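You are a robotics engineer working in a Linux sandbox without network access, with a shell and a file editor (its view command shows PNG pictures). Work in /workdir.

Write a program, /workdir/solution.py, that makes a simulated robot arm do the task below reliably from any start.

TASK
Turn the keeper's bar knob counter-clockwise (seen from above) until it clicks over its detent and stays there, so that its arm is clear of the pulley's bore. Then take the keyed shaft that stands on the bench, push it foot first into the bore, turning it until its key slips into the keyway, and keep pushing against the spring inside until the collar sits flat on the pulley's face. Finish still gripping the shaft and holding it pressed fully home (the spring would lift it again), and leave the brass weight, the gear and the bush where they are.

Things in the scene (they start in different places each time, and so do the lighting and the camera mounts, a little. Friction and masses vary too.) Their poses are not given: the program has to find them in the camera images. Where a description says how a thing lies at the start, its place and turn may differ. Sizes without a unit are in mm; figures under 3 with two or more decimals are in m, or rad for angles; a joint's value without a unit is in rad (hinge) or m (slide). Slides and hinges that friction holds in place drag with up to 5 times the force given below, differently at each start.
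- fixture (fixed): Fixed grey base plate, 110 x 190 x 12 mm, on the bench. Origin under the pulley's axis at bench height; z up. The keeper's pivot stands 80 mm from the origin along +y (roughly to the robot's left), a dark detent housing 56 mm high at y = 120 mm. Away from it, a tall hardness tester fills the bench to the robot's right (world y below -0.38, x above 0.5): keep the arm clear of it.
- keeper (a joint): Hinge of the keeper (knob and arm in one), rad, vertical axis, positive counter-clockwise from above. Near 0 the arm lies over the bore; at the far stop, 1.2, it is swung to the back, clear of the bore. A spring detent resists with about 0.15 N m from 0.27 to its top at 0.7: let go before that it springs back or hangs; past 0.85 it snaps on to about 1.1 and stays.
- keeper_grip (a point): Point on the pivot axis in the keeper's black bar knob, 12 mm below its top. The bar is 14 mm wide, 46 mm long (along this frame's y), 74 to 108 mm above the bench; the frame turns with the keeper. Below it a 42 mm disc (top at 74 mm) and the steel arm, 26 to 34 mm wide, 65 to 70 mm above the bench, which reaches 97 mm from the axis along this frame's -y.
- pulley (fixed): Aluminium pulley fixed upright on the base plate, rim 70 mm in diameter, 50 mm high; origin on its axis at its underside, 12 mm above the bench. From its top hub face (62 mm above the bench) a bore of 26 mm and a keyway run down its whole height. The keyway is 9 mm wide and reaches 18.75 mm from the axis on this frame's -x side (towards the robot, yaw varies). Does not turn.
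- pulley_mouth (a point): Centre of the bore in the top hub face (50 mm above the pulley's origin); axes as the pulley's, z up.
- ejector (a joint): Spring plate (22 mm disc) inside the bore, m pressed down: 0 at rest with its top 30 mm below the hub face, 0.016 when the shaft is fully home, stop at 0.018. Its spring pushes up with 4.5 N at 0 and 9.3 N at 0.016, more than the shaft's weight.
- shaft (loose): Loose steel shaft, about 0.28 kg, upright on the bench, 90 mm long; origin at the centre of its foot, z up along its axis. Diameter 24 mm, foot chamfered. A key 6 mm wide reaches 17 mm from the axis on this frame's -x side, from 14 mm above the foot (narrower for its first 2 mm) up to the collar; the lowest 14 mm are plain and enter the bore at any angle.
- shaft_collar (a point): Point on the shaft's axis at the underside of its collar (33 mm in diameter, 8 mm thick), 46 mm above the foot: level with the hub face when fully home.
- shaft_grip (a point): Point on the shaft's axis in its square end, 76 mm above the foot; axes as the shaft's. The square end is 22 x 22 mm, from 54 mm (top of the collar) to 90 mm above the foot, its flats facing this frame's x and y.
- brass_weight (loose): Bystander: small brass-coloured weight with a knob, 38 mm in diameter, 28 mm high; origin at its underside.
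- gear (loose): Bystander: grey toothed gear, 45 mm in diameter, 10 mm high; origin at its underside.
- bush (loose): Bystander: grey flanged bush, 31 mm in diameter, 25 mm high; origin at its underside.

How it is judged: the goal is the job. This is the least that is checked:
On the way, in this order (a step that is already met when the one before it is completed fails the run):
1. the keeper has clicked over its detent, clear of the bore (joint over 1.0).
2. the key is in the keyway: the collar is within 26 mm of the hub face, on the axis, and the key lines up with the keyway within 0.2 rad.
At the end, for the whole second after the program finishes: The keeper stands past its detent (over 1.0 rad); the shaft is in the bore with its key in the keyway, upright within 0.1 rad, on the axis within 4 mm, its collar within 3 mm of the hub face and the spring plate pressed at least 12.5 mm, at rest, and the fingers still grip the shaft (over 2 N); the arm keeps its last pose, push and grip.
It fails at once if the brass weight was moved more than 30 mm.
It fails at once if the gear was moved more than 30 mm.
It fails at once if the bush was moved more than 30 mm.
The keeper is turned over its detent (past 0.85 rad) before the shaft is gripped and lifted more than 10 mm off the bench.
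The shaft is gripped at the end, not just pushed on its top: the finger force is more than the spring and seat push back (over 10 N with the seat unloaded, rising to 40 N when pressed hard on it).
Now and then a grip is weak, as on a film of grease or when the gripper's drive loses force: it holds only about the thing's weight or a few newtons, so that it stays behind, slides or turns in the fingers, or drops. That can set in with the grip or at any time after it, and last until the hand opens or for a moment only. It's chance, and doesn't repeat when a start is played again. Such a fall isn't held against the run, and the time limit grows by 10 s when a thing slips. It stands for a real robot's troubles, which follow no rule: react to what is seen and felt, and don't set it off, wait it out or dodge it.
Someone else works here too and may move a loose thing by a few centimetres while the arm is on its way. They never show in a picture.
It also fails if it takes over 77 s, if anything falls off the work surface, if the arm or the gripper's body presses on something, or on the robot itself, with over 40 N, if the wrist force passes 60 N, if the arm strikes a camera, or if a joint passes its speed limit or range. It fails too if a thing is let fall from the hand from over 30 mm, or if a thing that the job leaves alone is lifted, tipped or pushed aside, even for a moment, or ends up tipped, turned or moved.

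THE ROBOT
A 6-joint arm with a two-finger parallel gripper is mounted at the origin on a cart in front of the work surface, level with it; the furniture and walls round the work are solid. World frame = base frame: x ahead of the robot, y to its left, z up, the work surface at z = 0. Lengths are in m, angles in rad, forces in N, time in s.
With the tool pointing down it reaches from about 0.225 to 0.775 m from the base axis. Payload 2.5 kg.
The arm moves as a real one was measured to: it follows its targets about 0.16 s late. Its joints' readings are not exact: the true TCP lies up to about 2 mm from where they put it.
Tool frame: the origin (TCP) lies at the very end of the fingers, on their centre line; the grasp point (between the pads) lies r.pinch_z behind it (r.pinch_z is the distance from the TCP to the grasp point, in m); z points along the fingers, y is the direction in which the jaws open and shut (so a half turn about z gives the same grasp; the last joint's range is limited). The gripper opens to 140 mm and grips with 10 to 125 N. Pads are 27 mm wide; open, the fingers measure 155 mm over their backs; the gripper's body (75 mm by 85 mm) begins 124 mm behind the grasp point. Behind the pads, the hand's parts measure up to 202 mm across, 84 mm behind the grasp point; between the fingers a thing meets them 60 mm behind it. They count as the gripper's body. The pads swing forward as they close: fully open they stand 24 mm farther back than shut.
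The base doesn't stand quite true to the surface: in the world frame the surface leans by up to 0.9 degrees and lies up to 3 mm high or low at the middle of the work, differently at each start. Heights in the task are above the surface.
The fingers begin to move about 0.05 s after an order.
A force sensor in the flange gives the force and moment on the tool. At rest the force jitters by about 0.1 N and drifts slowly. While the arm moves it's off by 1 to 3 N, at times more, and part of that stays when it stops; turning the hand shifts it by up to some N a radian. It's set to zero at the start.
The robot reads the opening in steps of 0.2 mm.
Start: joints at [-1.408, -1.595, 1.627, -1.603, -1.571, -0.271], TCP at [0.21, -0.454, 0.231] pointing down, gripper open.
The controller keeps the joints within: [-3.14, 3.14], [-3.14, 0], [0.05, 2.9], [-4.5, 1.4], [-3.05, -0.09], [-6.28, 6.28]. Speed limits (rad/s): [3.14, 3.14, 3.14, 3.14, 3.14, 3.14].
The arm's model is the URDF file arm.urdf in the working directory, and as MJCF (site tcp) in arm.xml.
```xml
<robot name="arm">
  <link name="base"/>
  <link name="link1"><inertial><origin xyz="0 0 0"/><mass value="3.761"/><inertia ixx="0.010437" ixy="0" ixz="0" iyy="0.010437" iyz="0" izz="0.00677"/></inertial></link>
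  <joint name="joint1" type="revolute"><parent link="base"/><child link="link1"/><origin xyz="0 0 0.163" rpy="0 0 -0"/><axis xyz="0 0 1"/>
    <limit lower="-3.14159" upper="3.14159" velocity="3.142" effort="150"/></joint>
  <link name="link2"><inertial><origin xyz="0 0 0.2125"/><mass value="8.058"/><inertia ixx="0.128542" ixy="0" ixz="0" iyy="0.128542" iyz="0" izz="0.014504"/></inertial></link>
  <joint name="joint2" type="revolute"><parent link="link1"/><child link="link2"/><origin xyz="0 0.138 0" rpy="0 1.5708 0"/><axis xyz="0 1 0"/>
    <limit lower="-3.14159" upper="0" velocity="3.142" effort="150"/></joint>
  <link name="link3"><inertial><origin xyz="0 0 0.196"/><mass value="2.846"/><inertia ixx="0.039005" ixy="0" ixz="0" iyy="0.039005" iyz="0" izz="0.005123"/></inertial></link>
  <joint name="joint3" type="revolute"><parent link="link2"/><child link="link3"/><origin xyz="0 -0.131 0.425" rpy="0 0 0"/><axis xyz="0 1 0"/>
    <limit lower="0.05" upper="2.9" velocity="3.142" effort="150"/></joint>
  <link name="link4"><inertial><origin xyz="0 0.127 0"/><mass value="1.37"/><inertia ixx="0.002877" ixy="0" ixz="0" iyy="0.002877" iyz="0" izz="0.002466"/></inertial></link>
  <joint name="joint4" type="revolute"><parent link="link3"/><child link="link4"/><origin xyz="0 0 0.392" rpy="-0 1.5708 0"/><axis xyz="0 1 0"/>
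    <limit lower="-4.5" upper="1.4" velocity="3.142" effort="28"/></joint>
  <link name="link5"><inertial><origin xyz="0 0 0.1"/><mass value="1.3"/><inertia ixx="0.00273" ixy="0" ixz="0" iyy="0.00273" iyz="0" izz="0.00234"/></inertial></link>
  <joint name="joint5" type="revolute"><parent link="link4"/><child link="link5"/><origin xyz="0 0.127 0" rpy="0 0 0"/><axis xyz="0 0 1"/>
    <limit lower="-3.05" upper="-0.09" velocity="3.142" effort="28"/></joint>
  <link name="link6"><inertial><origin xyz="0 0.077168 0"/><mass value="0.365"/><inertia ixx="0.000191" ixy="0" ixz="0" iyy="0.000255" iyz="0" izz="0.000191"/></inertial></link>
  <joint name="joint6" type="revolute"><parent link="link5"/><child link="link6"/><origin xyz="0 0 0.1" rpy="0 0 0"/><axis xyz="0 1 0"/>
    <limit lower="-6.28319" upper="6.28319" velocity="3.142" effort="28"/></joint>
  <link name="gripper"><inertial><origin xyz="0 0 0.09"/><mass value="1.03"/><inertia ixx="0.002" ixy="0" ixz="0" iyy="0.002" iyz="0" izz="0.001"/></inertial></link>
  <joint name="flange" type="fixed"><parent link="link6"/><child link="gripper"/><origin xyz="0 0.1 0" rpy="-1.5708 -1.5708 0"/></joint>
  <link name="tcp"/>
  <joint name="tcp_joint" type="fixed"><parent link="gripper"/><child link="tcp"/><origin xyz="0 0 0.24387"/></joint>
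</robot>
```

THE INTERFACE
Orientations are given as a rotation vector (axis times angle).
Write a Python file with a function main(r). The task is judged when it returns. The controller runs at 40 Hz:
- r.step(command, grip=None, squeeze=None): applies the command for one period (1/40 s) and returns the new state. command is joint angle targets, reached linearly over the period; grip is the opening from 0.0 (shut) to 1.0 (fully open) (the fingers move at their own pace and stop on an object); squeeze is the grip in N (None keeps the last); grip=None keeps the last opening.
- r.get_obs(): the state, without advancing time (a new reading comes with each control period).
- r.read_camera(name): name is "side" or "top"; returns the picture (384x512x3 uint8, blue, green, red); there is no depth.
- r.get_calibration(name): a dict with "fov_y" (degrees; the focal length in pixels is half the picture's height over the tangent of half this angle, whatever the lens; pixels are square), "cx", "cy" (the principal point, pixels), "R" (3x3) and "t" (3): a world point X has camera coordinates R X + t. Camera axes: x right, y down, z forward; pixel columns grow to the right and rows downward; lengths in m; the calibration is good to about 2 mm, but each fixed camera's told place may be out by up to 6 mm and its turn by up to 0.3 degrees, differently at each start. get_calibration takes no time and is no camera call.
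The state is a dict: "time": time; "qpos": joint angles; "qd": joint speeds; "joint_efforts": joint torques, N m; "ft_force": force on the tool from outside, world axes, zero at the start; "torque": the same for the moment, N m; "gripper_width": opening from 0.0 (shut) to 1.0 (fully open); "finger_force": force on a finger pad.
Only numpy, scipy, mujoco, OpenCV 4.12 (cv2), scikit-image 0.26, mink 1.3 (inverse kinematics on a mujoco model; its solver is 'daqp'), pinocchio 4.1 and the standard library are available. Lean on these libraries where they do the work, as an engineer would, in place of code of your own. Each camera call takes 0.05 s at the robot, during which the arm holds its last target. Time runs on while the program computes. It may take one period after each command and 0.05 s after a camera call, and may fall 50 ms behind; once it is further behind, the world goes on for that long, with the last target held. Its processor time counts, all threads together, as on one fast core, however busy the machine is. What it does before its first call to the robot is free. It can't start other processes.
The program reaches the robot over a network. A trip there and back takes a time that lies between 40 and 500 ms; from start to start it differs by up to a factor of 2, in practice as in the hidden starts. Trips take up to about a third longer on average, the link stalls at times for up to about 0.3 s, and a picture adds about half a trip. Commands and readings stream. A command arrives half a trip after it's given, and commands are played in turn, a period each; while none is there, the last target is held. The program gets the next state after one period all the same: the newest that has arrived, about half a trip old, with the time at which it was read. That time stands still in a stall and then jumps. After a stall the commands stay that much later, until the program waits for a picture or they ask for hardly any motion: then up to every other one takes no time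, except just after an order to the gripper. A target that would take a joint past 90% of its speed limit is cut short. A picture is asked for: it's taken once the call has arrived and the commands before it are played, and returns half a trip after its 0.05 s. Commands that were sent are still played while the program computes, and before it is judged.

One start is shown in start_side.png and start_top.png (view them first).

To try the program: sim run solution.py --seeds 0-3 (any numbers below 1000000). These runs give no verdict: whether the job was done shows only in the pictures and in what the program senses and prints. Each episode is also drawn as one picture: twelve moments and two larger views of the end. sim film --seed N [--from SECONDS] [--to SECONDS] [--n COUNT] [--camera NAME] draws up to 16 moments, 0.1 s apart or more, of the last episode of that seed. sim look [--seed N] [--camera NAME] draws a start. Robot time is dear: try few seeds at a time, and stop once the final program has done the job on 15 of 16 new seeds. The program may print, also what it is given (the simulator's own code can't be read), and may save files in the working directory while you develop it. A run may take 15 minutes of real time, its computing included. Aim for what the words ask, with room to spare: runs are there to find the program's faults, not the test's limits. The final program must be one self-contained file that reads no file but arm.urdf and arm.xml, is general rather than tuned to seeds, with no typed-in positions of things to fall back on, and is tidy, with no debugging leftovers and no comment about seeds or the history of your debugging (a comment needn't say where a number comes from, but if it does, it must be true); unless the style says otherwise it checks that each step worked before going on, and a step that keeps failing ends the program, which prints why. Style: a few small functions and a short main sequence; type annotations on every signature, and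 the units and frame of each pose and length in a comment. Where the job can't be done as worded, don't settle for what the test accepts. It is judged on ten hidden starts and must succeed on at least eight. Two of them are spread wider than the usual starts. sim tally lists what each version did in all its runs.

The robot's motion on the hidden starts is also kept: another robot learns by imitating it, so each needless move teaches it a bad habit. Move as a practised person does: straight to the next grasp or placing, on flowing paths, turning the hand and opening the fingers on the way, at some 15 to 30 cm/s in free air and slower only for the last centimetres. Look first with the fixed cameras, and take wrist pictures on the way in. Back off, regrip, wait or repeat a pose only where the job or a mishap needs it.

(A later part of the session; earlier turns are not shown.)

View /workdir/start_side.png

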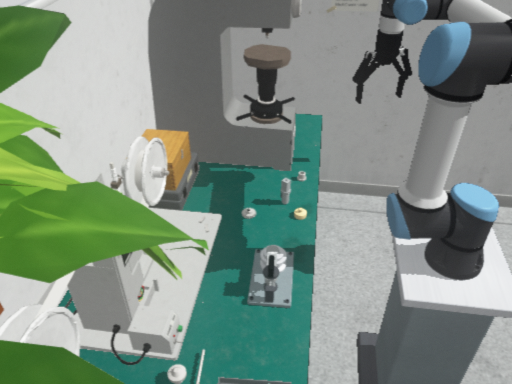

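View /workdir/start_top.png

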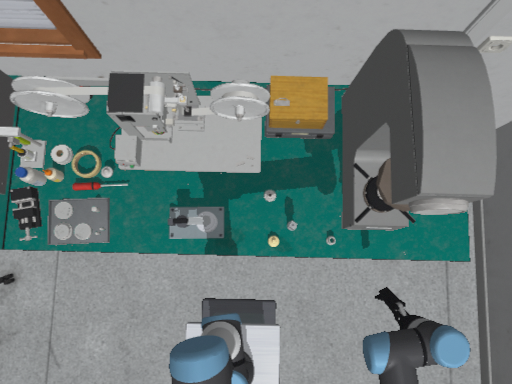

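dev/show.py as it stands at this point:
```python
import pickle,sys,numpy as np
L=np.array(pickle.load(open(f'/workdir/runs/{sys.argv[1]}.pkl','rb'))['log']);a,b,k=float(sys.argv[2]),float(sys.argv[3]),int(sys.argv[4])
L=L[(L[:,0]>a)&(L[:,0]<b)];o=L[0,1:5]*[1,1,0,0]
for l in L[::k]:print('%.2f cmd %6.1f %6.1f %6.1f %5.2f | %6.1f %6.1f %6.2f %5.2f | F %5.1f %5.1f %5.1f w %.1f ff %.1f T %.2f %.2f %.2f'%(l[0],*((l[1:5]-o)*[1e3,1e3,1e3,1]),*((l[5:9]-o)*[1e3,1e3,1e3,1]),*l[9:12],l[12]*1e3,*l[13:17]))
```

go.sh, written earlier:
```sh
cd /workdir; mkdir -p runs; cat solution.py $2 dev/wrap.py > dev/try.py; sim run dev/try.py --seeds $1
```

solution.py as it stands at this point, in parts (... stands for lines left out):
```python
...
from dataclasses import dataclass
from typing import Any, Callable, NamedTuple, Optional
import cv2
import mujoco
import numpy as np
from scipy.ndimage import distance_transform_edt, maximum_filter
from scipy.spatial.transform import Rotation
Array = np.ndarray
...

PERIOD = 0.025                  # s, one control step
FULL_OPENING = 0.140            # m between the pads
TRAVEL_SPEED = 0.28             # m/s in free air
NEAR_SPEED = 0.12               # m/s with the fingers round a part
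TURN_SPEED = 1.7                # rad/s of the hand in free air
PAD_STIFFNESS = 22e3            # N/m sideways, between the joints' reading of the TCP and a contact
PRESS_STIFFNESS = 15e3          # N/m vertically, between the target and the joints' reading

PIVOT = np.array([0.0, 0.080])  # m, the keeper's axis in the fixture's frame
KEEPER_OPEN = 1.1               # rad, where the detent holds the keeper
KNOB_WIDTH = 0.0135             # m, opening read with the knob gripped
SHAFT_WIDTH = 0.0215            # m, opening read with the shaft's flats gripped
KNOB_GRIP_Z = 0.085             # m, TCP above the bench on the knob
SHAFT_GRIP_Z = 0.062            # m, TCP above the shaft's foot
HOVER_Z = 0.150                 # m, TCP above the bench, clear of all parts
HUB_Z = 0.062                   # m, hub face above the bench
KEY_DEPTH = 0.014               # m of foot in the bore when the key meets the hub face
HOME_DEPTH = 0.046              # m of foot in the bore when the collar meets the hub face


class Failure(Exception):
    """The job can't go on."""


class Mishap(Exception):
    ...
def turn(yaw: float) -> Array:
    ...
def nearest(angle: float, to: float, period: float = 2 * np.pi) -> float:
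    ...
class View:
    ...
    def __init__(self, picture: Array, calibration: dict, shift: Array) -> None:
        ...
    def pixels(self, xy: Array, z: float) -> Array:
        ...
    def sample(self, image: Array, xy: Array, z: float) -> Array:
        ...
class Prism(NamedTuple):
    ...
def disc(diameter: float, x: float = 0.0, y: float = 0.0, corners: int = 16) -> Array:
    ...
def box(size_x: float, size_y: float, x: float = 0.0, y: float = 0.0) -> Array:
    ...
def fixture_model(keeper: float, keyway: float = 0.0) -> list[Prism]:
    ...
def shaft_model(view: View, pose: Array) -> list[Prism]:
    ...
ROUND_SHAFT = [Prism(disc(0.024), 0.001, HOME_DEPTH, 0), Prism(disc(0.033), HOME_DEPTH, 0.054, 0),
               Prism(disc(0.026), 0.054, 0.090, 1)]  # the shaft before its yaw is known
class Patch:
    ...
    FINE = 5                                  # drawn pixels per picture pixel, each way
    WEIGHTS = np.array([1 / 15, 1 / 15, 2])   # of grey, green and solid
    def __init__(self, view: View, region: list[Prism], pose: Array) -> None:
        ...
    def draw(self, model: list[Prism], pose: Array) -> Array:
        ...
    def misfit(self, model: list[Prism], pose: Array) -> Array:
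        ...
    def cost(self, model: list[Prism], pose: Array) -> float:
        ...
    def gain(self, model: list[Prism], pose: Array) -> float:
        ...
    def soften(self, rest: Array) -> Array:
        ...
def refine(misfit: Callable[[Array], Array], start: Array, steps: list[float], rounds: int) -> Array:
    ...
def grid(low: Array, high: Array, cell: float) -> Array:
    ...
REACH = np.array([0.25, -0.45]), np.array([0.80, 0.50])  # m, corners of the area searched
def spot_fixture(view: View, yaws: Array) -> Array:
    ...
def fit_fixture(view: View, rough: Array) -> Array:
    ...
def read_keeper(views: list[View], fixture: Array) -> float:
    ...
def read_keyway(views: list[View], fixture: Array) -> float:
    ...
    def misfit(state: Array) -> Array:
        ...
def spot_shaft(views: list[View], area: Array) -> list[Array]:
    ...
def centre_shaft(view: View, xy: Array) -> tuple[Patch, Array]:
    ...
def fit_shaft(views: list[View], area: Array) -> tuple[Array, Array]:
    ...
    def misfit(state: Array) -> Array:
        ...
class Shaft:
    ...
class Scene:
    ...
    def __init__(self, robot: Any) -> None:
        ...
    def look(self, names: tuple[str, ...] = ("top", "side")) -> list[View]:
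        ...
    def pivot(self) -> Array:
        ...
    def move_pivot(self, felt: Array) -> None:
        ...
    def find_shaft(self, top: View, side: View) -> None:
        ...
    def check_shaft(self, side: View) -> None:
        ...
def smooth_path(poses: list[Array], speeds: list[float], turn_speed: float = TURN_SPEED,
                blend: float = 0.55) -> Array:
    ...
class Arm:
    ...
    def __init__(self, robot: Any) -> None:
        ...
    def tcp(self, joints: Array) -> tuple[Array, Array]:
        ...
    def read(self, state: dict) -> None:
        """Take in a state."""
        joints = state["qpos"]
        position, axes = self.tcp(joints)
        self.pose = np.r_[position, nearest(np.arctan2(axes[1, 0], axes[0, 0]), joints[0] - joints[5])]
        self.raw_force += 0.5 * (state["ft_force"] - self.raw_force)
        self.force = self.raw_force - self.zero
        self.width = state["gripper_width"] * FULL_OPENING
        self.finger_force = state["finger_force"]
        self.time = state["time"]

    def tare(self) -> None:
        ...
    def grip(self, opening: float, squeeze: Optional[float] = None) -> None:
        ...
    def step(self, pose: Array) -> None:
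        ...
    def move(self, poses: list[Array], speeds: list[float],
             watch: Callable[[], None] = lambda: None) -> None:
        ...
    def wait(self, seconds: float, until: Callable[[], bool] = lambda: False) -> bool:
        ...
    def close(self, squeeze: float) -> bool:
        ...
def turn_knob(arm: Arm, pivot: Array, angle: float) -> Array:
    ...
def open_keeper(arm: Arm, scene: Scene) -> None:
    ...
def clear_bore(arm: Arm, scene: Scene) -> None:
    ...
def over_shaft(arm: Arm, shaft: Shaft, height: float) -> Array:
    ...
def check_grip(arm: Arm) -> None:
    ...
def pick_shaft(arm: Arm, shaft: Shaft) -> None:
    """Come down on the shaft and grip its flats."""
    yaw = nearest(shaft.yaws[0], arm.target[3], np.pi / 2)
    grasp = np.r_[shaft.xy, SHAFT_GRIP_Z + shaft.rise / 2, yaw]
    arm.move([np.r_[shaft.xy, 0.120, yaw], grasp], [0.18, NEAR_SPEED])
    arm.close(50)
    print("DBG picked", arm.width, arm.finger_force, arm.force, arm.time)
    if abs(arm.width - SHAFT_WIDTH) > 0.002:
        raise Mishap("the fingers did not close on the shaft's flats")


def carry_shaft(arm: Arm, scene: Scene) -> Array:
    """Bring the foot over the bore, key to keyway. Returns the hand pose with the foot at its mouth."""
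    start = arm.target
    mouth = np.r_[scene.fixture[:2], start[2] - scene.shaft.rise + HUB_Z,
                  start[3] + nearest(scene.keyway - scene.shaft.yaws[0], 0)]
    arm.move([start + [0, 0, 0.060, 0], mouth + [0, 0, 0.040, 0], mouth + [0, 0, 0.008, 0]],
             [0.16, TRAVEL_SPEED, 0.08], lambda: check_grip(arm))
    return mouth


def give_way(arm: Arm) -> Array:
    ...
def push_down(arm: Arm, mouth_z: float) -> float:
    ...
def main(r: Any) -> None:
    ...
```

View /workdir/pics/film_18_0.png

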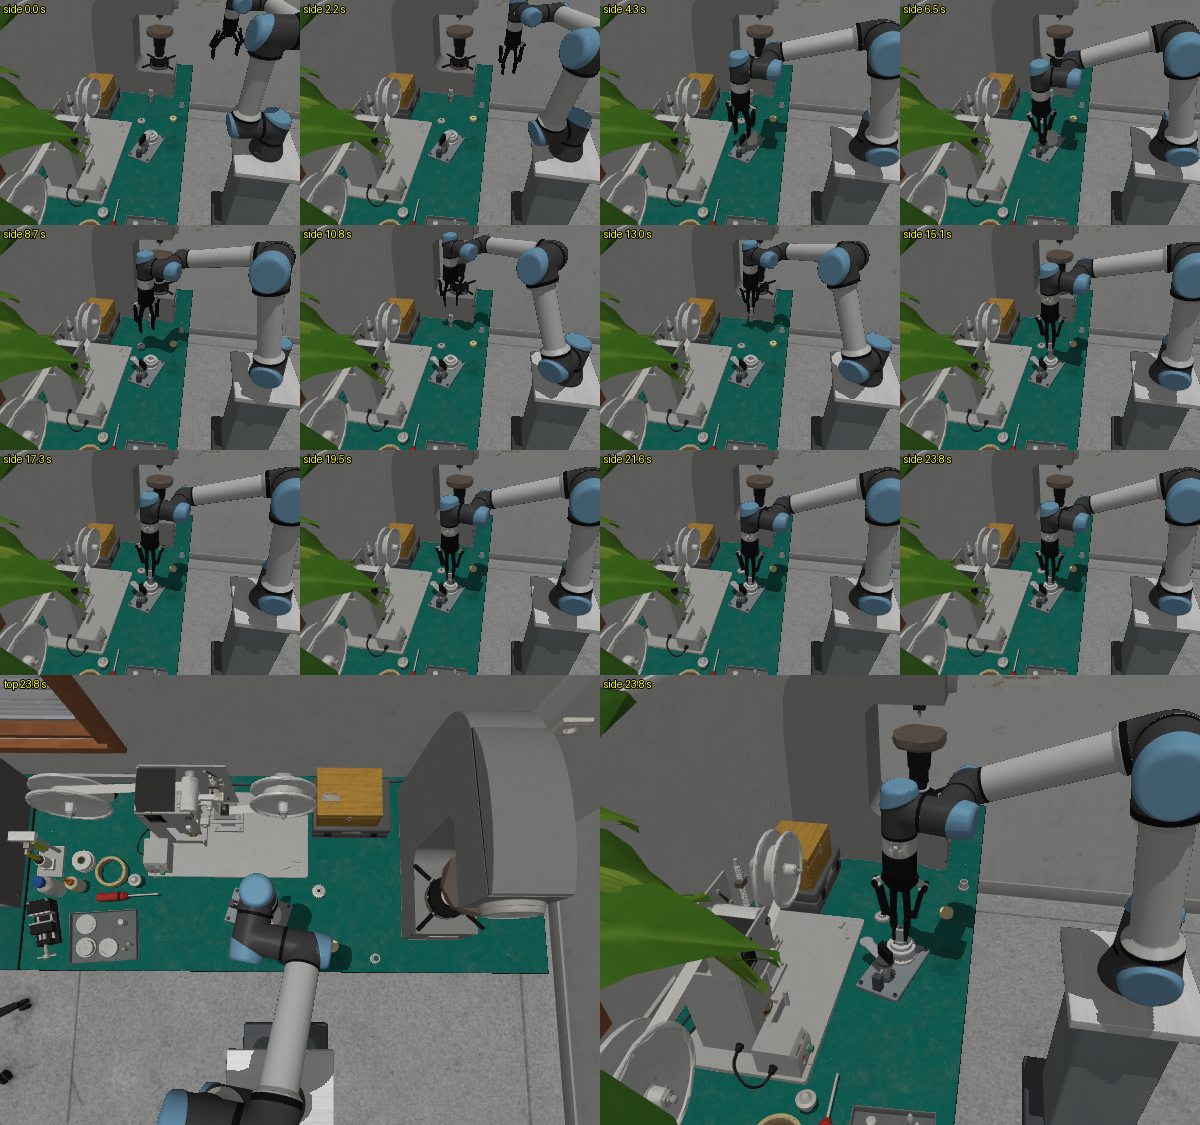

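```bash
cd /workdir; python - <<'E'
s=open('solution.py').read()
def rep(a,b):
    global s
    assert s.count(a)==1,a
    s=s.replace(a,b)
rep("SHAFT_WIDTH = 0.0215 ","SHAFT_WIDTH = 0.0200 ")
rep("SHAFT_GRIP_Z = 0.062","SHAFT_GRIP_Z = 0.061")
rep("PRESS_STIFFNESS = 15e3          # N/m vertically, between the target and the joints' reading\n",
"PRESS_STIFFNESS = 17e3          # N/m vertically, between the target and the joints' reading\nLEVER = 0.25                    # m from the force sensor to the contacts\nSHAFT_SQUEEZE = 60.0            # N\nHOLD_FORCE = 20.0               # N pressing the shaft home: the spring's 9.3 and a firm seat\n")
rep("HOME_DEPTH = 0.046 ","SPRING_TRAVEL = 0.016           # m the spring plate goes down\nHOME_DEPTH = 0.046 ")
rep('''        """Take in a state."""
''','''        """Take in a state. Sideways force comes from the moment, which drifts less in a turn."""
''')
rep('''        self.raw_force += 0.5 * (state["ft_force"] - self.raw_force)
''','''        moment = state["torque"]
        force = np.array([-moment[1] / LEVER, moment[0] / LEVER, state["ft_force"][2]])
        self.raw_force += 0.5 * (force - self.raw_force)
''')
rep("arm.close(50)","arm.close(SHAFT_SQUEEZE)")
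a=s.index("def carry_shaft")
s=s[:a]+'''def carry_shaft(arm: Arm, scene: Scene) -> float:
    """Bring the foot over the bore, key to keyway. Returns the TCP's height with the foot at its mouth."""
    start = arm.target
    mouth = np.r_[scene.fixture[:2], start[2] - scene.shaft.rise + HUB_Z,
                  start[3] + nearest(scene.keyway - scene.shaft.yaws[0], 0)]

    def watch() -> None:
        """Mind the grip, and keep the force's zero fresh."""
        check_grip(arm)
        arm.tare()

    arm.move([start + [0, 0, 0.060, 0], mouth + [0, 0, 0.040, 0], mouth + [0, 0, 0.003, 0]],
             [0.16, TRAVEL_SPEED, 0.08], watch)
    return mouth[2]


def give_way(arm: Arm) -> Array:
    """One period's shift (x, y) of the target that eases a sideways force."""
    size = np.linalg.norm(arm.force[:2])
    if size < 2.5:
        return np.zeros(2)
    way = arm.force[:2] / size
    room = (arm.pose[:2] - arm.target[:2]) @ way + size / PAD_STIFFNESS
    return way * np.clip(0.25 * room, 0, 0.0003)


def push_down(arm: Arm, mouth_z: float) -> tuple[float, float]:
    """Lower the shaft until it stops. Returns the foot's depth and the travel under load (m).

    The readings come late, so wherever the shaft can strike metal the target leads the hand by
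    no more than the wrist can bear. In between, and down the spring's travel, it runs ahead.
    """
    depths, free = [], mouth_z - arm.pose[2]  # free: the last depth without load
    for _ in range(round(16 / PERIOD)):
        depth = mouth_z - arm.pose[2]
        depths.append(depth)
        free = depth if arm.force[2] < 2.5 else free
        goal = depth + (0.002 if arm.force[2] < 11 else HOLD_FORCE / PRESS_STIFFNESS)
        if free > KEY_DEPTH + 0.003:
            goal = max(goal, free + SPRING_TRAVEL - 0.001)
        elif free == depth and depth > 0.0025:
            goal = max(goal, KEY_DEPTH - 0.0005)
        speed = 0.030 if free > KEY_DEPTH else 0.018
        sink = np.clip(0.3 * (goal - mouth_z + arm.target[2]), -0.001, speed * PERIOD)
        arm.step(arm.target + np.r_[give_way(arm), -sink, 0])
        check_grip(arm)
        if arm.force[2] > 0.7 * HOLD_FORCE and len(depths) > 16 and 0 <= depth - depths[-16] < 0.00025:
            print("DBG stop", round(depth * 1e3, 1), round(free * 1e3, 1), arm.force, arm.time)
            return depth, depth - free
    raise Mishap("the shaft meets no firm stop")


def feel_along(arm: Arm, path: Array, side_limit: float) -> bool:
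    """Slide along a path of hand poses, pressing lightly, until the shaft sinks; says if it did."""
    rest_z = arm.pose[2] + 0.0002
    for pose in np.r_[path, [path[-1]] * 12]:
        height = arm.target[2] + 0.3 * (min(arm.pose[2], rest_z) - 0.0006 - arm.target[2])
        arm.step(np.r_[pose[:2], height, pose[3]])
        check_grip(arm)
        if arm.pose[2] < rest_z - 0.0006 and arm.force[2] < 8:
            print("DBG sank", arm.pose, arm.target, arm.time)
            return True
        if np.linalg.norm(arm.force[:2]) > side_limit:
            break
    return False


def find_bore(arm: Arm) -> bool:
    """Spiral the foot outwards over the hub face until it drops in."""
    start = arm.target
    angle = np.sqrt(np.linspace(0, 1, round(8 / PERIOD))) * 5 * np.pi
    spiral = np.c_[np.cos(angle), np.sin(angle), 0 * angle, 0 * angle] * 0.0006 * angle[:, None]
    found = feel_along(arm, start + spiral, side_limit=20)
    arm.move([np.r_[arm.pose[:2], arm.pose[2] + 0.0005, start[3]]], [0.03])
    return found


def about_bore(pose: Array, bore: Array, yaws: Array) -> Array:
    """The hand pose swung round the bore's axis (x, y) to each of the yaws."""
    return np.array([[*bore + turn(yaw - pose[3]) @ (pose[:2] - bore), pose[2], yaw] for yaw in yaws])


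def twist(arm: Arm, yaws: list[float], speed: float) -> Array:
    """Yaws, one a period, from the present one through the given ones at `speed` (rad/s)."""
    poses = [np.r_[0, 0, 0, yaw] for yaw in (arm.target[3], *yaws)]
    return smooth_path(poses, [NEAR_SPEED] * len(yaws), speed, blend=0.3)[:, 3]


def find_keyway(arm: Arm, bore: Array, yaws: Array, mouth_z: float) -> bool:
    """Turn the key on the hub face, round each likely hand yaw in turn, until it slips in."""
    for i, middle in enumerate(yaws):
        reach = 0.26 * (np.sign(middle - arm.target[3]) if i else 1)
        if i:
            lifted = np.r_[arm.target[:2], arm.pose[2] + 0.002, arm.target[3]]
            shift = np.zeros(4)
            for pose in about_bore(lifted, bore, twist(arm, [middle - reach], 1.0)):
                shift[:2] += give_way(arm)
                arm.step(pose + shift)
            if push_down(arm, mouth_z)[0] > mouth_z - lifted[2] + 0.006:
                return True
        sweep = twist(arm, [middle + reach] if i else [middle - reach, middle + reach], 0.22)
        if feel_along(arm, about_bore(arm.target, bore, sweep), side_limit=30):
            middle_of_slot = arm.pose[3] + np.clip(arm.target[3] - arm.pose[3], -0.03, 0.03)
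            for pose in about_bore(arm.target, bore, twist(arm, [middle_of_slot], 0.5)):
                arm.step(pose)
            return True
    return False


def insert_shaft(arm: Arm, scene: Scene, mouth_z: float) -> None:
    """Push the shaft home, feeling for the bore and the keyway where it stops short."""
    guesses = scene.shaft.yaws
    yaws = arm.target[3] + nearest(guesses[0] - guesses, 0)
    print("DBG insert", arm.time, arm.target, yaws)
    for _ in range(5):
        depth, loaded = push_down(arm, mouth_z)
        if depth > HOME_DEPTH - 0.003 or (depth > 0.028 and loaded > SPRING_TRAVEL - 0.003):
            print("DBG home", (arm.pose[:2] - scene.fixture[:2]) * 1e3, arm.pose[3] - yaws[0], arm.finger_force)
            return
        if depth < KEY_DEPTH / 2 and find_bore(arm):
            continue
        if not find_keyway(arm, scene.fixture[:2], yaws, mouth_z):
            break
    raise Mishap("the shaft does not go in")


def main(r: Any) -> None:
    """Do the job, or say why not."""
    try:
        arm, scene = Arm(r), Scene(r)
        clear_bore(arm, scene)
        pick_shaft(arm, scene.shaft)
        insert_shaft(arm, scene, carry_shaft(arm, scene))
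    except (Failure, Mishap) as reason:
        print(f"Stopped: {reason}.")
'''
open('solution.py','w').write(s)
E
bash dev/go.sh 2-9 | grep -v "gain\|drawn"
```

```text
seed 2: ran (20.54 s, 1.37 s of it while the program computed)
  peaks (forces smoothed over 0.04 s; joint_speed as a share of its limit): {'wrist_N': 33.99, 'joint_speed': 0.69}; upsets: ['shaft was moved 19 mm at 8.9 s']
  printed:
    DBG quad [ 0.  3. 23. 48.]
    DBG shaft Shaft(xy=array([ 0.482, -0.15 ]), rise=np.float64(-0.0031623617431235772), yaws=array([5.608, 0.896, 2.467, 4.038]), side_xy=array([ 0.483, -0.145])) [ 0.481 -0.15 ]
    DBG pivot offset [-5.753 -5.478]
    DBG keeper 1.1 9.4083
    DBG keyway -0.6756950682919157 -0.4293210605684938
    DBG quad [ 0.  3. 29. 79.]
    DBG recheck [16.198 -8.576] [0.758 2.329 5.471 3.9  ]
    DBG picked 0.019656 60.56604583285437 [-0.793  0.635  5.152] 11.9667
    DBG insert 14.225 [ 0.559  0.066  0.128 -3.817] [-3.817 -5.388 -2.246 -6.959]
    DBG stop 46.4 30.1 [-5.239  0.31  19.532] 18.9667
    DBG home [ 0.713 -0.095] 2.967449451318771e-05 61.75470524467528
    /workdir/runs/14275922.pkl
seed 3: ran (20.18 s, 1.24 s of it while the program computed)
  peaks (forces smoothed over 0.04 s; joint_speed as a share of its limit): {'wrist_N': 20.17, 'joint_speed': 0.64}; upsets: ['shaft was moved 25 mm at 2.9 s']
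  printed:
    DBG quad [  0.  91.  99. 100.]
    DBG shaft Shaft(xy=array([ 0.571, -0.141]), rise=np.float64(0.0025823131646199285), yaws=array([1.998, 5.14 , 3.569, 6.711]), side_xy=array([ 0.571, -0.145])) [ 0.572 -0.141]
    DBG pivot offset [-0.311  3.557]
    DBG keeper 1.1 9.2167
    DBG keyway -0.25207758664298874 -0.3006886899430342
    DBG quad [ 0. 31. 40. 99.]
    DBG recheck [-12.424  20.461] [1.93  6.642 3.5   5.071]
    DBG picked 0.019467 61.38117123388767 [-0.645  0.333  5.524] 11.6417
    DBG insert 14.2833 [ 0.462  0.109  0.125 -3.394] [-3.394 -1.823 -4.964 -6.535]
    DBG stop 43.3 27.3 [-6.296  0.724 22.174] 18.7833
    DBG home [1.401 0.575] 0.00012119655245790284 62.736561229285144
    /workdir/runs/14277006.pkl
seed 4: ran (20.23 s, 1.48 s of it while the program computed)
  peaks (forces smoothed over 0.04 s; joint_speed as a share of its limit): {'wrist_N': 24.05, 'joint_speed': 0.69}
  printed:
    DBG quad [  0.  22.  79. 130.]
    DBG shaft Shaft(xy=array([ 0.497, -0.055]), rise=np.float64(0.0006647332919476054), yaws=array([0.727, 2.298, 5.44 , 3.869]), side_xy=array([ 0.498, -0.056])) [ 0.496 -0.055]
    DBG pivot offset [ 3.172 -0.995]
    DBG keeper 1.1 9.7083
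    DBG keyway -0.5738626729310017 -0.3189302528793477
    DBG quad [  0.   1.  81. 102.]
    DBG recheck [-0.294 -0.161] [2.146 6.858 5.287 3.717]
    DBG picked 0.019845 59.50212805937254 [0.294 0.6   3.983] 12.1833
    DBG insert 14.3667 [ 0.462  0.159  0.126 -2.145] [-2.145 -3.715 -0.574 -5.286]
    DBG stop 45.3 29.3 [-5.461 -0.479 21.732] 18.8333
    DBG home [0.781 0.085] 9.653734069026143e-05 61.209869308850806
    /workdir/runs/14277502.pkl
seed 5: ran (22.05 s, 1.43 s of it while the program computed)
  peaks (forces smoothed over 0.04 s; joint_speed as a share of its limit): {'wrist_N': 17.67, 'joint_speed': 0.27}
  printed:
    DBG quad [  0.  12. 133. 141.]
    DBG shaft Shaft(xy=array([ 0.532, -0.303]), rise=np.float64(-0.00327535491402217), yaws=array([4.743, 7.884, 9.455, 6.313]), side_xy=array([ 0.532, -0.296])) [ 0.531 -0.302]
    DBG pivot offset [ 0.837 -0.715]
    DBG keeper 1.1 9.975
    DBG keyway -0.578016010759184 -0.44464048144869883
    DBG quad [  0.  10. 123. 132.]
    DBG recheck [0.034 0.226] [4.729 7.87  9.441 6.3  ]
    DBG picked 0.019278 61.61230444908142 [-0.314  0.064  3.549] 12.6167
    DBG insert 15.2333 [ 0.582  0.043  0.128 -0.578] [-0.578 -3.72   0.993 -2.149]
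    DBG stop 44.5 27.9 [-4.944  1.627 18.259] 20.6083
    DBG home [0.596 0.078] 9.85316263579783e-05 62.821866273880005
    /workdir/runs/14278648.pkl
seed 6: ran (22.69 s, 1.37 s of it while the program computed)
  peaks (forces smoothed over 0.04 s; joint_speed as a share of its limit): {'wrist_N': 25.85, 'joint_speed': 0.48}
  printed:
    DBG quad [  0.  76. 152. 201.]
    DBG shaft Shaft(xy=array([ 0.578, -0.161]), rise=np.float64(0.000559548832124372), yaws=array([3.529, 8.241, 6.67 , 5.1  ]), side_xy=array([ 0.578, -0.162])) [ 0.579 -0.161]
    DBG pivot offset [0.672 0.629]
    DBG keeper 1.1 9.1667
    DBG keyway -0.2204450645980751 -0.1457649958128447
    DBG quad [  0.  88. 157. 214.]
    DBG recheck [ 0.141 -1.895] [3.482 8.195 6.624 5.053]
    DBG picked 0.019656 60.0747549533844 [-0.359 -0.004  3.587] 11.7417
    DBG insert 14.5917 [0.474 0.047 0.126 1.35 ] [ 1.35   2.921 -1.791 -0.22 ]
    DBG stop 43.3 26.9 [-11.783   1.798  25.131] 21.2583
    DBG home [-0.787  0.507] 0.00013232826225784144 62.50896155834198
    /workdir/runs/14305899.pkl
seed 7: ran (21.08 s, 1.33 s of it while the program computed)
  peaks (forces smoothed over 0.04 s; joint_speed as a share of its limit): {'wrist_N': 21.46, 'joint_speed': 0.62}
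  printed:
    DBG quad [  0.  44. 119. 179.]
    DBG shaft Shaft(xy=array([ 0.463, -0.227]), rise=np.float64(-0.0009051742347873006), yaws=array([2.837, 7.549, 4.407, 5.978]), side_xy=array([ 0.463, -0.225])) [ 0.463 -0.227]
    DBG pivot offset [-1.761 -1.646]
    DBG keeper 1.1 8.9917
    DBG keyway 0.13921027535560232 0.3031627307941329
    DBG quad [  0.  28. 111. 143.]
    DBG recheck [ 0.176 -0.897] [2.933 7.646 4.504 6.075]
    DBG picked 0.019467 60.64078688621521 [-0.648  0.618  3.154] 11.3667
    DBG insert 14.35 [ 0.466 -0.022  0.126 -4.573] [-4.573 -3.002 -6.144 -7.715]
    DBG stop 44.0 27.8 [-6.723  1.56  22.529] 19.6833
    DBG home [ 0.701 -0.282] 4.049992076993192e-05 62.43203043937683
    /workdir/runs/14301708.pkl
seed 8: ran (22.86 s, 1.27 s of it while the program computed)
  peaks (forces smoothed over 0.04 s; joint_speed as a share of its limit): {'wrist_N': 19.02, 'joint_speed': 0.27}; upsets: ['shaft was moved 16 mm at 10.5 s']
  printed:
    DBG quad [  0.  61. 102. 121.]
    DBG shaft Shaft(xy=array([ 0.439, -0.306]), rise=np.float64(0.0038304951954995984), yaws=array([ 5.611,  7.182,  8.753, 10.323]), side_xy=array([ 0.439, -0.314])) [ 0.439 -0.307]
    DBG pivot offset [1.807 4.15 ]
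    DBG keeper 1.1 10.8667
    DBG keyway 0.06249322471499767 -0.10831668019334727
    DBG quad [ 0. 65. 84. 95.]
    DBG recheck [ 9.001 13.049] [ 5.701  7.272  8.842 10.413]
    DBG picked 0.019656 60.304270921769785 [-0.874  0.793  6.105] 13.5583
    DBG insert 16.675 [ 0.533  0.196  0.124 -1.508] [-1.508 -3.079 -4.65   0.062]
    DBG stop 43.0 26.2 [-7.892 -0.519 20.354] 21.4583
    DBG home [0.246 0.311] 0.00014712452116016905 61.45032913199884
    /workdir/runs/14307844.pkl
seed 9: ran (20.47 s, 1.27 s of it while the program computed)
  peaks (forces smoothed over 0.04 s; joint_speed as a share of its limit): {'wrist_N': 33.89, 'joint_speed': 0.4}; upsets: ['shaft was moved 22 mm at 8.4 s']
  printed:
    DBG quad [  0.  30.  72. 137.]
    DBG shaft Shaft(xy=array([ 0.505, -0.205]), rise=np.float64(0.0004194183603999104), yaws=array([ 5.654,  7.225,  8.796, 10.366]), side_xy=array([ 0.506, -0.206])) [ 0.504 -0.205]
    DBG pivot offset [-2.555 -6.52 ]
    DBG keeper 1.1 8.95
    DBG keyway 0.6425309814227023 0.47364145033884264
    DBG quad [  0.  21.  58. 126.]
    DBG recheck [-18.679 -10.811] [ 5.637  7.208  8.779 10.349]
    DBG picked 0.019656 60.458571910858154 [ 0.432 -0.09   4.235] 11.4083
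    DBG insert 13.5333 [ 0.584 -0.042  0.126 -0.928] [-0.928 -2.499 -4.07   0.643]
    DBG stop 47.4 31.0 [-7.885  2.236 20.486] 19.0583
    DBG home [-1.643  2.73 ] 3.194984067678153e-05 61.74444268711248
    /workdir/runs/14305840.pkl
8 run
```

```bash
cd /workdir; cat > dev/peaks.py <<'E'
import pickle,sys,numpy as np
for k in sys.argv[1:]:
  L=np.array(pickle.load(open(f'/workdir/runs/{k}.pkl','rb'))['log']);m=L[:,13]>1;F=np.linalg.norm(L[:,9:12],axis=1)
  kn=m&(L[:,12]<.0185)|m&(L[:,0]<8);sh=m&~kn
  print(k,'knob %.0f at %.1f'%(F[kn].max(),L[kn][F[kn].argmax(),0]),'shaft %.0f at %.1f'%(F[sh].max(),L[sh][F[sh].argmax(),0]),'lag %.2f'%(.025*np.argmin([np.abs(L[j:j+100,5:8]-L[:100,1:4]).sum() for j in range(40)])))
E
python dev/peaks.py 14275922 14277006 14277502 14278648 14305899 14301708 14307844 14305840; python dev/show.py 14305840 13 20 6; echo; python dev/show.py 14305899 14.5 22 6;echo;  python dev/show.py 14275922 4.5 7.5 4
```

```text
14275922 knob 42 at 5.6 shaft 21 at 18.9 lag 0.28
14277006 knob 7 at 6.0 shaft 23 at 18.6 lag 0.23
14277502 knob 29 at 5.8 shaft 23 at 18.7 lag 0.25
14278648 knob 7 at 5.5 shaft 21 at 20.5 lag 0.35
14305899 knob 6 at 5.1 shaft 30 at 21.2 lag 0.30
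14301708 knob 25 at 4.8 shaft 25 at 19.6 lag 0.38
14307844 knob 23 at 5.5 shaft 23 at 21.3 lag 0.45
14305840 knob 42 at 5.1 shaft 24 at 18.9 lag 0.25
13.03 cmd    0.0    0.0  143.4 -0.93 |  -16.5  -30.4 154.72 -1.14 | F   0.1   0.3  -0.0 w 19.7 ff 59.8 T 0.15 -0.07 0.01
13.18 cmd    0.0    0.0  132.6 -0.93 |   -5.2   -9.7 155.04 -1.00 | F   0.1   0.1   0.1 w 19.7 ff 59.8 T 0.21 -0.09 0.01
13.33 cmd    0.0    0.0  126.8 -0.93 |   -1.0   -1.5 146.82 -0.94 | F  -0.1  -0.2  -0.2 w 19.7 ff 59.8 T 0.07 -0.04 0.01
13.48 cmd    0.0    0.0  125.8 -0.93 |   -0.3   -0.1 136.27 -0.93 | F  -0.1  -0.2  -0.5 w 19.7 ff 59.8 T 0.00 0.01 0.01
13.62 cmd    0.0    0.0  127.9 -0.93 |   -0.3    0.0 129.33 -0.93 | F  -0.0  -0.1  -0.4 w 19.7 ff 59.8 T -0.01 0.00 0.02
13.78 cmd    0.0    0.0  125.5 -0.93 |   -0.3    0.1 126.25 -0.93 | F  -0.1  -0.1  -0.5 w 19.7 ff 59.8 T 0.01 0.02 -0.00
13.92 cmd    0.0    0.0  124.9 -0.93 |   -0.1    0.0 127.06 -0.93 | F  -0.1  -0.2   0.2 w 19.7 ff 59.8 T -0.01 0.02 -0.01
14.08 cmd    0.0    0.0  124.3 -0.93 |   -0.2    0.1 125.39 -0.93 | F  -0.1  -0.1   0.1 w 19.7 ff 59.8 T -0.01 0.00 -0.00
14.23 cmd    0.0    0.0  123.1 -0.93 |   -0.2    0.1 124.59 -0.93 | F  -0.0  -0.1   0.1 w 19.7 ff 59.8 T -0.00 0.00 -0.00
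14.38 cmd    0.0    0.0  122.2 -0.93 |   -0.2    0.1 123.59 -0.93 | F  -0.1  -0.1  -0.2 w 19.7 ff 59.8 T -0.02 0.02 -0.02
14.53 cmd    0.0    0.0  121.1 -0.93 |   -0.2    0.1 122.54 -0.93 | F  -0.0  -0.1   0.1 w 19.7 ff 59.8 T -0.00 0.01 -0.00
14.68 cmd    0.0    0.0  120.2 -0.93 |   -0.2    0.1 121.55 -0.93 | F  -0.1  -0.1   0.2 w 19.7 ff 59.8 T 0.00 0.02 0.01
14.82 cmd    0.0    0.0  119.1 -0.93 |   -0.2    0.1 120.66 -0.93 | F  -0.3   0.3   1.0 w 19.7 ff 59.8 T 0.15 0.11 -0.01
14.98 cmd   -0.1    0.1  117.0 -0.93 |   -0.2    0.3 119.64 -0.93 | F  -1.7   2.8   2.7 w 19.7 ff 60.0 T 0.84 0.50 -0.01
15.12 cmd   -0.3    0.5  117.1 -0.93 |   -0.2    0.6 118.58 -0.93 | F  -4.1   6.3   5.9 w 19.7 ff 60.4 T 1.80 1.20 -0.02
15.28 cmd   -0.7    1.1  116.0 -0.93 |   -0.5    1.2 117.51 -0.93 | F  -6.3   8.6   8.6 w 19.7 ff 60.6 T 2.18 1.60 -0.01
15.43 cmd   -1.0    1.4  115.8 -0.93 |   -0.6    1.4 117.17 -0.93 | F  -8.5   7.9  14.5 w 19.7 ff 61.3 T 1.96 2.23 -0.01
15.57 cmd   -1.2    1.6  115.7 -0.93 |   -0.8    1.7 116.57 -0.93 | F  -5.4   5.9   8.7 w 19.7 ff 60.0 T 1.32 0.80 0.01
15.73 cmd   -1.4    2.0  113.3 -0.93 |   -1.4    2.0 115.45 -0.93 | F  -1.6   4.1   0.8 w 19.7 ff 59.9 T 1.00 0.35 0.02
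15.87 cmd   -1.5    2.2  110.6 -0.93 |   -1.5    2.1 114.65 -0.93 | F  -1.1   3.0   1.0 w 19.7 ff 59.9 T 0.73 0.26 -0.00
16.03 cmd   -1.5    2.3  109.4 -0.93 |   -1.7    2.3 112.14 -0.93 | F  -0.4   1.5   0.5 w 19.7 ff 59.8 T 0.35 0.08 0.02
16.18 cmd   -1.5    2.3  108.8 -0.93 |   -1.7    2.4 110.05 -0.93 | F  -0.1   0.6   0.0 w 19.7 ff 59.8 T 0.14 0.02 0.01
16.33 cmd   -1.5    2.3  107.6 -0.93 |   -1.7    2.4 109.12 -0.93 | F  -0.1   0.4   0.4 w 19.7 ff 59.8 T 0.12 0.03 -0.00
16.48 cmd   -1.5    2.3  106.7 -0.93 |   -1.7    2.4 108.10 -0.93 | F  -0.1   0.4   0.5 w 19.7 ff 59.8 T 0.11 0.03 0.00
16.63 cmd   -1.5    2.3  105.7 -0.93 |   -1.7    2.4 107.08 -0.93 | F  -0.2   0.3  -0.0 w 19.7 ff 59.8 T 0.09 0.05 0.00
16.78 cmd   -1.5    2.3  104.7 -0.93 |   -1.7    2.4 106.08 -0.93 | F  -0.2   0.4   0.4 w 19.7 ff 59.8 T 0.12 0.03 0.00
16.93 cmd   -1.5    2.3  101.9 -0.93 |   -1.7    2.4 105.20 -0.93 | F  -0.7   0.5   2.0 w 19.7 ff 60.0 T 0.19 0.23 -0.02
17.07 cmd   -1.5    2.3   97.4 -0.93 |   -1.8    2.5 103.90 -0.93 | F  -1.5   2.0   0.9 w 19.7 ff 59.9 T 0.57 0.39 -0.03
17.23 cmd   -1.8    2.6   92.9 -0.93 |   -1.9    2.6 100.35 -0.93 | F  -1.6   2.3   0.5 w 19.7 ff 59.9 T 0.60 0.40 -0.02
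17.38 cmd   -1.8    2.7   88.4 -0.93 |   -1.9    2.6  97.24 -0.93 | F  -1.6   2.3   0.8 w 19.7 ff 59.9 T 0.58 0.38 -0.04
17.53 cmd   -1.9    2.7   83.9 -0.93 |   -2.0    2.7  92.99 -0.93 | F  -0.8   1.0   0.6 w 19.7 ff 59.9 T 0.22 0.17 -0.01
17.68 cmd   -1.9    2.7   79.4 -0.93 |   -1.9    2.8  89.13 -0.93 | F  -2.1   0.9   5.4 w 19.7 ff 60.2 T 0.25 0.56 -0.01
17.82 cmd   -1.9    2.8   77.1 -0.93 |   -1.9    2.8  84.79 -0.93 | F  -2.5   1.0   6.8 w 19.7 ff 60.4 T 0.28 0.65 -0.01
17.98 cmd   -2.0    2.8   76.8 -0.93 |   -1.9    2.8  80.25 -0.93 | F  -3.0   1.2   8.1 w 19.7 ff 60.5 T 0.32 0.77 -0.00
18.13 cmd   -2.0    2.8   76.5 -0.93 |   -1.9    2.8  77.88 -0.93 | F  -3.1   1.0   8.6 w 19.7 ff 60.6 T 0.26 0.77 -0.03
18.27 cmd   -2.1    2.8   75.6 -0.93 |   -1.9    2.8  77.26 -0.93 | F  -3.2   1.0   9.1 w 19.7 ff 60.6 T 0.27 0.80 -0.03
18.43 cmd   -2.1    2.8   75.0 -0.93 |   -1.9    2.8  76.59 -0.93 | F  -3.2   0.9   9.1 w 19.7 ff 60.6 T 0.24 0.81 -0.02
18.57 cmd   -2.1    2.8   74.2 -0.93 |   -1.9    2.8  75.88 -0.93 | F  -3.2   0.9   9.5 w 19.7 ff 60.6 T 0.25 0.81 -0.01
18.73 cmd   -2.1    2.8   74.1 -0.93 |   -1.8    2.8  75.50 -0.93 | F  -5.5   1.4  15.0 w 19.7 ff 61.3 T 0.40 1.51 -0.03
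18.88 cmd   -2.1    2.8   74.2 -0.93 |   -1.6    2.7  75.38 -0.93 | F  -8.5   2.3  21.6 w 19.7 ff 61.9 T 0.62 2.21 -0.05
19.03 cmd   -2.1    2.8   74.2 -0.93 |   -1.6    2.7  75.41 -0.93 | F  -8.0   2.3  20.6 w 19.7 ff 61.7 T 0.59 1.96 -0.05

14.52 cmd    0.0    0.0  125.7  1.35 |    0.1   -0.3 141.56  1.35 | F   0.0  -0.1   0.0 w 19.7 ff 59.4 T -0.18 0.18 -0.32
14.59 cmd    0.0    0.0  127.7  1.35 |   -0.1   -0.1 136.31  1.35 | F   0.0  -0.1  -0.0 w 19.7 ff 59.4 T -0.21 0.17 -0.31
14.59 cmd    0.0    0.0  133.0  1.35 |   -0.1   -0.1 136.31  1.35 | F   0.0  -0.1  -0.0 w 19.7 ff 59.4 T -0.21 0.17 -0.31
14.97 cmd    0.0    0.0  131.2  1.35 |   -0.2    0.0 125.76  1.35 | F   0.1  -0.0  -0.1 w 19.7 ff 59.4 T -0.20 0.15 -0.29
15.12 cmd    0.0    0.0  128.5  1.35 |   -0.2    0.0 128.52  1.35 | F   0.0  -0.0  -0.5 w 19.7 ff 59.4 T -0.20 0.16 -0.30
15.27 cmd    0.0    0.0  128.7  1.35 |   -0.0    0.0 131.82  1.35 | F   0.0  -0.0  -0.3 w 19.7 ff 59.4 T -0.18 0.17 -0.31
15.43 cmd    0.0    0.0  129.3  1.35 |   -0.1    0.0 130.57  1.35 | F   0.1  -0.0  -0.5 w 19.7 ff 59.4 T -0.20 0.16 -0.27
15.57 cmd    0.0    0.0  127.5  1.35 |   -0.2    0.0 128.50  1.35 | F  -0.0  -0.0  -0.7 w 19.7 ff 59.4 T -0.20 0.18 -0.31
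15.72 cmd    0.0    0.0  126.6  1.35 |   -0.2    0.0 128.76  1.35 | F   0.0   0.0  -0.4 w 19.7 ff 59.4 T -0.18 0.17 -0.30
15.87 cmd    0.0    0.0  126.8  1.35 |   -0.1    0.0 128.55  1.35 | F   0.0   0.0  -0.6 w 19.7 ff 59.4 T -0.17 0.16 -0.28
16.02 cmd    0.0    0.0  125.8  1.35 |   -0.2    0.0 127.11  1.35 | F  -0.0  -0.0  -0.5 w 19.7 ff 59.4 T -0.19 0.18 -0.31
16.16 cmd    0.0    0.0  124.9  1.35 |   -0.2    0.0 126.61  1.35 | F   0.0  -0.1  -0.4 w 19.7 ff 59.4 T -0.20 0.18 -0.31
16.31 cmd    0.0    0.0  124.4  1.35 |   -0.1    0.0 126.00  1.35 | F   0.0  -0.1  -0.2 w 19.7 ff 59.4 T -0.21 0.18 -0.32
16.47 cmd    0.0    0.0  123.5  1.35 |   -0.2    0.0 124.98  1.35 | F   0.0  -0.1  -0.3 w 19.7 ff 59.4 T -0.22 0.16 -0.31
16.62 cmd    0.0    0.0  122.7  1.35 |   -0.2    0.0 124.36  1.35 | F   0.1  -0.0  -0.4 w 19.7 ff 59.4 T -0.20 0.16 -0.31
16.77 cmd    0.0    0.0  122.0  1.35 |   -0.2    0.0 123.53  1.35 | F   0.1  -0.1  -0.3 w 19.7 ff 59.4 T -0.20 0.16 -0.31
16.90 cmd    0.0    0.0  121.2  1.35 |   -0.2    0.0 122.84  1.35 | F  -0.0  -0.1  -0.0 w 19.7 ff 59.4 T -0.21 0.18 -0.32
17.05 cmd    0.0    0.0  120.5  1.35 |   -0.2    0.0 122.15  1.35 | F   0.0  -0.0  -0.2 w 19.7 ff 59.4 T -0.19 0.17 -0.31
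17.23 cmd    0.0    0.0  120.2  1.35 |   -0.2    0.1 121.24  1.35 | F  -0.9   0.7   0.8 w 19.7 ff 59.7 T 0.15 0.64 -0.29
17.37 cmd   -0.2    0.1  119.1  1.35 |   -0.2    0.2 120.77  1.35 | F  -3.1   1.6   4.1 w 19.7 ff 60.0 T 0.23 1.02 -0.30
17.52 cmd   -0.4    0.2  117.8  1.35 |   -0.4    0.2 119.98  1.35 | F  -2.9   1.9   0.3 w 19.7 ff 59.6 T 0.30 0.91 -0.30
17.66 cmd   -0.5    0.3  115.1  1.35 |   -0.5    0.3 119.13  1.35 | F  -2.3   1.7  -0.2 w 19.7 ff 59.5 T 0.21 0.71 -0.31
17.82 cmd   -0.6    0.3  112.4  1.35 |   -0.6    0.4 117.91  1.35 | F  -1.3   1.0  -0.0 w 19.7 ff 59.5 T 0.05 0.46 -0.30
17.97 cmd   -0.6    0.3  109.9  1.35 |   -0.7    0.4 115.70  1.35 | F  -0.6   0.6  -0.0 w 19.7 ff 59.4 T -0.06 0.31 -0.29
18.12 cmd   -0.6    0.3  109.3  1.35 |   -0.8    0.4 113.06  1.35 | F  -0.4   0.4  -0.2 w 19.7 ff 59.4 T -0.09 0.28 -0.30
18.27 cmd   -0.6    0.3  109.1  1.35 |   -0.8    0.4 110.43  1.35 | F  -0.4   0.3  -0.1 w 19.7 ff 59.4 T -0.13 0.26 -0.30
18.42 cmd   -0.6    0.3  107.9  1.35 |   -0.8    0.4 109.33  1.35 | F  -0.4   0.3   0.2 w 19.7 ff 59.4 T -0.09 0.28 -0.31
18.57 cmd   -0.6    0.3  107.0  1.35 |   -0.8    0.4 108.56  1.35 | F  -0.6   0.5   0.1 w 19.7 ff 59.4 T -0.07 0.33 -0.31
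18.72 cmd   -0.6    0.3  106.1  1.35 |   -0.8    0.4 107.60  1.35 | F  -0.6   0.5  -0.0 w 19.7 ff 59.4 T -0.07 0.33 -0.29
18.87 cmd   -0.6    0.3  105.2  1.35 |   -0.8    0.4 106.73  1.35 | F  -0.7   0.6  -0.1 w 19.7 ff 59.4 T -0.04 0.35 -0.32
19.02 cmd   -0.6    0.3  104.3  1.35 |   -0.8    0.4 105.81  1.35 | F  -0.7   0.6  -0.0 w 19.7 ff 59.4 T -0.05 0.34 -0.31
19.16 cmd   -0.6    0.3  100.4  1.35 |   -0.8    0.4 104.95  1.35 | F  -0.7   0.6   0.2 w 19.7 ff 59.4 T -0.03 0.34 -0.28
19.32 cmd   -0.6    0.3   95.9  1.35 |   -0.8    0.5 103.32  1.35 | F  -1.1   0.8   0.4 w 19.7 ff 59.4 T 0.02 0.47 -0.30
19.47 cmd   -0.6    0.3   91.4  1.35 |   -0.8    0.5  99.52  1.35 | F  -1.2   0.8   0.3 w 19.7 ff 59.4 T 0.02 0.49 -0.31
19.62 cmd   -0.6    0.3   86.9  1.35 |   -0.8    0.5  95.15  1.35 | F  -2.2   1.1   2.7 w 19.7 ff 60.1 T 0.11 0.92 -0.30
19.77 cmd   -0.9    0.5   82.5  1.35 |   -0.8    0.5  90.87  1.35 | F  -4.4   1.5   6.1 w 19.7 ff 60.3 T 0.19 1.32 -0.29
19.93 cmd   -1.0    0.5   81.0  1.35 |   -0.8    0.5  86.20  1.35 | F  -5.0   1.5   7.1 w 19.7 ff 60.4 T 0.18 1.43 -0.30
20.07 cmd   -1.1    0.5   80.9  1.35 |   -1.0    0.5  82.81  1.35 | F  -4.3   1.2   8.1 w 19.7 ff 60.5 T 0.12 1.23 -0.28
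20.15 cmd   -1.2    0.5   80.1  1.35 |   -1.0    0.5  81.86  1.35 | F  -4.0   1.1   8.8 w 19.7 ff 60.5 T 0.09 1.17 -0.29
20.36 cmd   -1.2    0.5   79.7  1.35 |   -1.0    0.6  81.16  1.35 | F  -3.8   1.0   8.8 w 19.7 ff 60.5 T 0.04 1.10 -0.31
20.52 cmd   -1.2    0.6   79.1  1.35 |   -1.0    0.6  80.92  1.35 | F  -3.8   0.9   9.1 w 19.7 ff 60.5 T 0.02 1.11 -0.29
20.67 cmd   -1.2    0.6   78.6  1.35 |   -1.1    0.6  80.33  1.35 | F  -3.6   0.8   9.3 w 19.7 ff 60.5 T 0.03 1.09 -0.31
20.82 cmd   -1.2    0.6   78.0  1.35 |   -1.1    0.6  79.72  1.35 | F  -3.7   0.9  10.0 w 19.7 ff 60.7 T 0.05 1.16 -0.30
20.98 cmd   -1.3    0.6   78.3  1.35 |   -0.9    0.5  79.54  1.35 | F  -7.5   1.3  17.3 w 19.7 ff 61.7 T 0.17 2.26 -0.30
21.12 cmd   -1.3    0.6   78.3  1.35 |   -0.8    0.5  79.40  1.35 | F -11.8   1.8  25.7 w 19.7 ff 62.6 T 0.28 3.33 -0.29
21.26 cmd   -1.3    0.6   78.2  1.35 |   -0.8    0.5  79.43  1.35 | F -11.8   1.8  25.1 w 19.7 ff 62.5 T 0.26 3.07 -0.29

4.53 cmd    0.0    0.0   94.8 -1.73 |   -0.6   -1.1 124.34 -1.73 | F   0.2   0.2   1.1 w 54.1 ff 0.0 T 0.04 -0.03 0.01
4.63 cmd    0.0    0.0   88.1 -1.73 |   -0.1   -0.3 112.76 -1.73 | F   0.1   0.1   0.7 w 54.1 ff 0.0 T 0.01 -0.01 0.01
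4.73 cmd    0.0    0.0   85.4 -1.73 |   -0.0   -0.1 101.76 -1.73 | F   0.0   0.0   0.9 w 54.1 ff 0.0 T 0.01 0.00 0.02
4.83 cmd    0.0    0.0   85.0 -1.73 |   -0.1   -0.0  93.14 -1.73 | F   0.0   0.0  -0.1 w 54.1 ff 0.0 T -0.00 -0.00 0.01
4.93 cmd    0.0    0.0   85.0 -1.73 |   -0.1   -0.0  88.06 -1.73 | F   0.1   0.0  -0.1 w 54.1 ff 0.0 T 0.01 -0.03 0.02
5.03 cmd    0.0    0.0   85.0 -1.73 |   -0.1   -0.0  85.88 -1.73 | F   0.0  -0.0  -0.2 w 54.1 ff 0.0 T 0.00 -0.02 0.02
5.13 cmd    0.0    0.0   85.0 -1.73 |   -0.0   -0.0  85.24 -1.73 | F  -0.0   0.0   0.2 w 35.9 ff 0.0 T 0.01 -0.01 0.01
5.22 cmd    0.0    0.0   85.0 -1.73 |   -0.8    0.1  85.10 -1.73 | F -19.0   0.3  12.5 w 19.7 ff 9.5 T 0.12 6.45 -0.09
5.33 cmd    0.0    0.0   85.0 -1.73 |   -1.5    0.3  85.15 -1.73 | F -25.0   0.1  15.2 w 18.1 ff 9.4 T 0.02 6.34 -0.08
5.42 cmd   -2.4    0.5   85.0 -1.73 |   -1.5    0.3  85.16 -1.73 | F -25.4  -0.1  15.3 w 18.1 ff 9.4 T -0.01 6.34 -0.10
5.53 cmd   -4.3    0.6   85.0 -1.73 |   -2.2    0.4  85.18 -1.73 | F -35.1   0.2  21.3 w 15.9 ff 13.4 T 0.01 8.89 -0.11
5.63 cmd   -4.8    0.6   85.0 -1.72 |   -3.5    0.6  85.21 -1.73 | F -33.7  -0.5  20.6 w 13.6 ff 13.8 T -0.20 7.96 -0.13
5.73 cmd   -4.9    0.6   85.0 -1.70 |   -4.1    0.7  85.29 -1.73 | F -17.3  -0.5  11.5 w 13.4 ff 13.5 T -0.10 3.32 -0.07
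5.83 cmd   -4.9    0.7   85.0 -1.65 |   -4.4    0.7  85.32 -1.72 | F  -6.8  -0.0   6.5 w 13.4 ff 13.5 T 0.02 1.21 -0.04
5.93 cmd   -4.9    0.7   85.0 -1.59 |   -4.6    0.7  85.31 -1.71 | F  -2.3   0.3   4.3 w 13.4 ff 13.5 T 0.11 0.43 -0.04
6.03 cmd   -4.9    0.7   85.0 -1.52 |   -4.8    0.7  85.30 -1.68 | F  -2.6   0.3   4.8 w 13.4 ff 13.6 T 0.07 0.74 -0.05
6.13 cmd   -4.9    0.7   85.0 -1.45 |   -5.0    0.7  85.30 -1.62 | F  -5.5   0.0   6.2 w 13.4 ff 13.9 T 0.01 1.59 -0.07
6.23 cmd   -5.3    0.7   85.0 -1.38 |   -5.3    0.7  85.28 -1.56 | F  -9.6  -0.4   8.2 w 13.4 ff 14.2 T -0.12 2.69 -0.08
6.33 cmd   -6.0    0.6   85.0 -1.31 |   -5.5    0.7  85.28 -1.50 | F -13.0  -1.2   9.9 w 13.4 ff 14.8 T -0.36 3.38 -0.18
6.43 cmd   -6.6    0.5   85.0 -1.24 |   -5.9    0.6  85.27 -1.42 | F -14.8  -1.9  10.8 w 13.4 ff 15.7 T -0.49 3.78 -0.25
6.53 cmd   -7.2    0.3   85.0 -1.17 |   -6.3    0.5  85.28 -1.35 | F -14.6  -2.3  10.9 w 13.4 ff 15.5 T -0.58 3.57 -0.23
6.62 cmd   -7.8    0.1   85.0 -1.10 |   -6.8    0.4  85.27 -1.29 | F -12.9  -2.5   9.5 w 13.4 ff 15.1 T -0.63 3.11 -0.20
6.72 cmd   -8.3   -0.1   85.0 -1.03 |   -7.3    0.3  85.28 -1.22 | F -11.0  -2.5   8.2 w 13.4 ff 14.7 T -0.61 2.65 -0.17
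6.83 cmd   -8.7   -0.3   85.0 -0.96 |   -7.8    0.1  85.28 -1.14 | F  -9.5  -2.4   8.2 w 13.4 ff 14.4 T -0.58 2.28 -0.12
6.92 cmd   -9.1   -0.6   85.0 -0.89 |   -8.2   -0.1  85.28 -1.08 | F  -8.4  -2.2   7.9 w 13.4 ff 14.3 T -0.53 2.03 -0.10
7.03 cmd   -9.5   -0.9   85.0 -0.82 |   -8.7   -0.4  85.28 -1.00 | F  -7.5  -2.1   6.9 w 13.4 ff 14.1 T -0.51 1.80 -0.07
7.13 cmd   -9.9   -1.1   85.0 -0.76 |   -9.1   -0.6  85.27 -0.93 | F  -6.8  -2.1   6.7 w 13.4 ff 14.0 T -0.52 1.64 -0.04
7.23 cmd  -10.1   -1.3   85.0 -0.73 |   -9.5   -0.9  85.27 -0.86 | F  -6.1  -2.1   6.3 w 13.4 ff 14.0 T -0.51 1.49 -0.01
7.33 cmd  -10.2   -1.5   85.0 -0.72 |   -9.8   -1.1  85.27 -0.80 | F  -5.4  -2.0   5.4 w 13.4 ff 13.9 T -0.48 1.30 -0.01
7.43 cmd  -10.2   -1.5   85.0 -0.72 |  -10.0   -1.3  85.27 -0.76 | F  -4.3  -1.6   5.2 w 13.4 ff 13.8 T -0.32 0.94 -0.02
```

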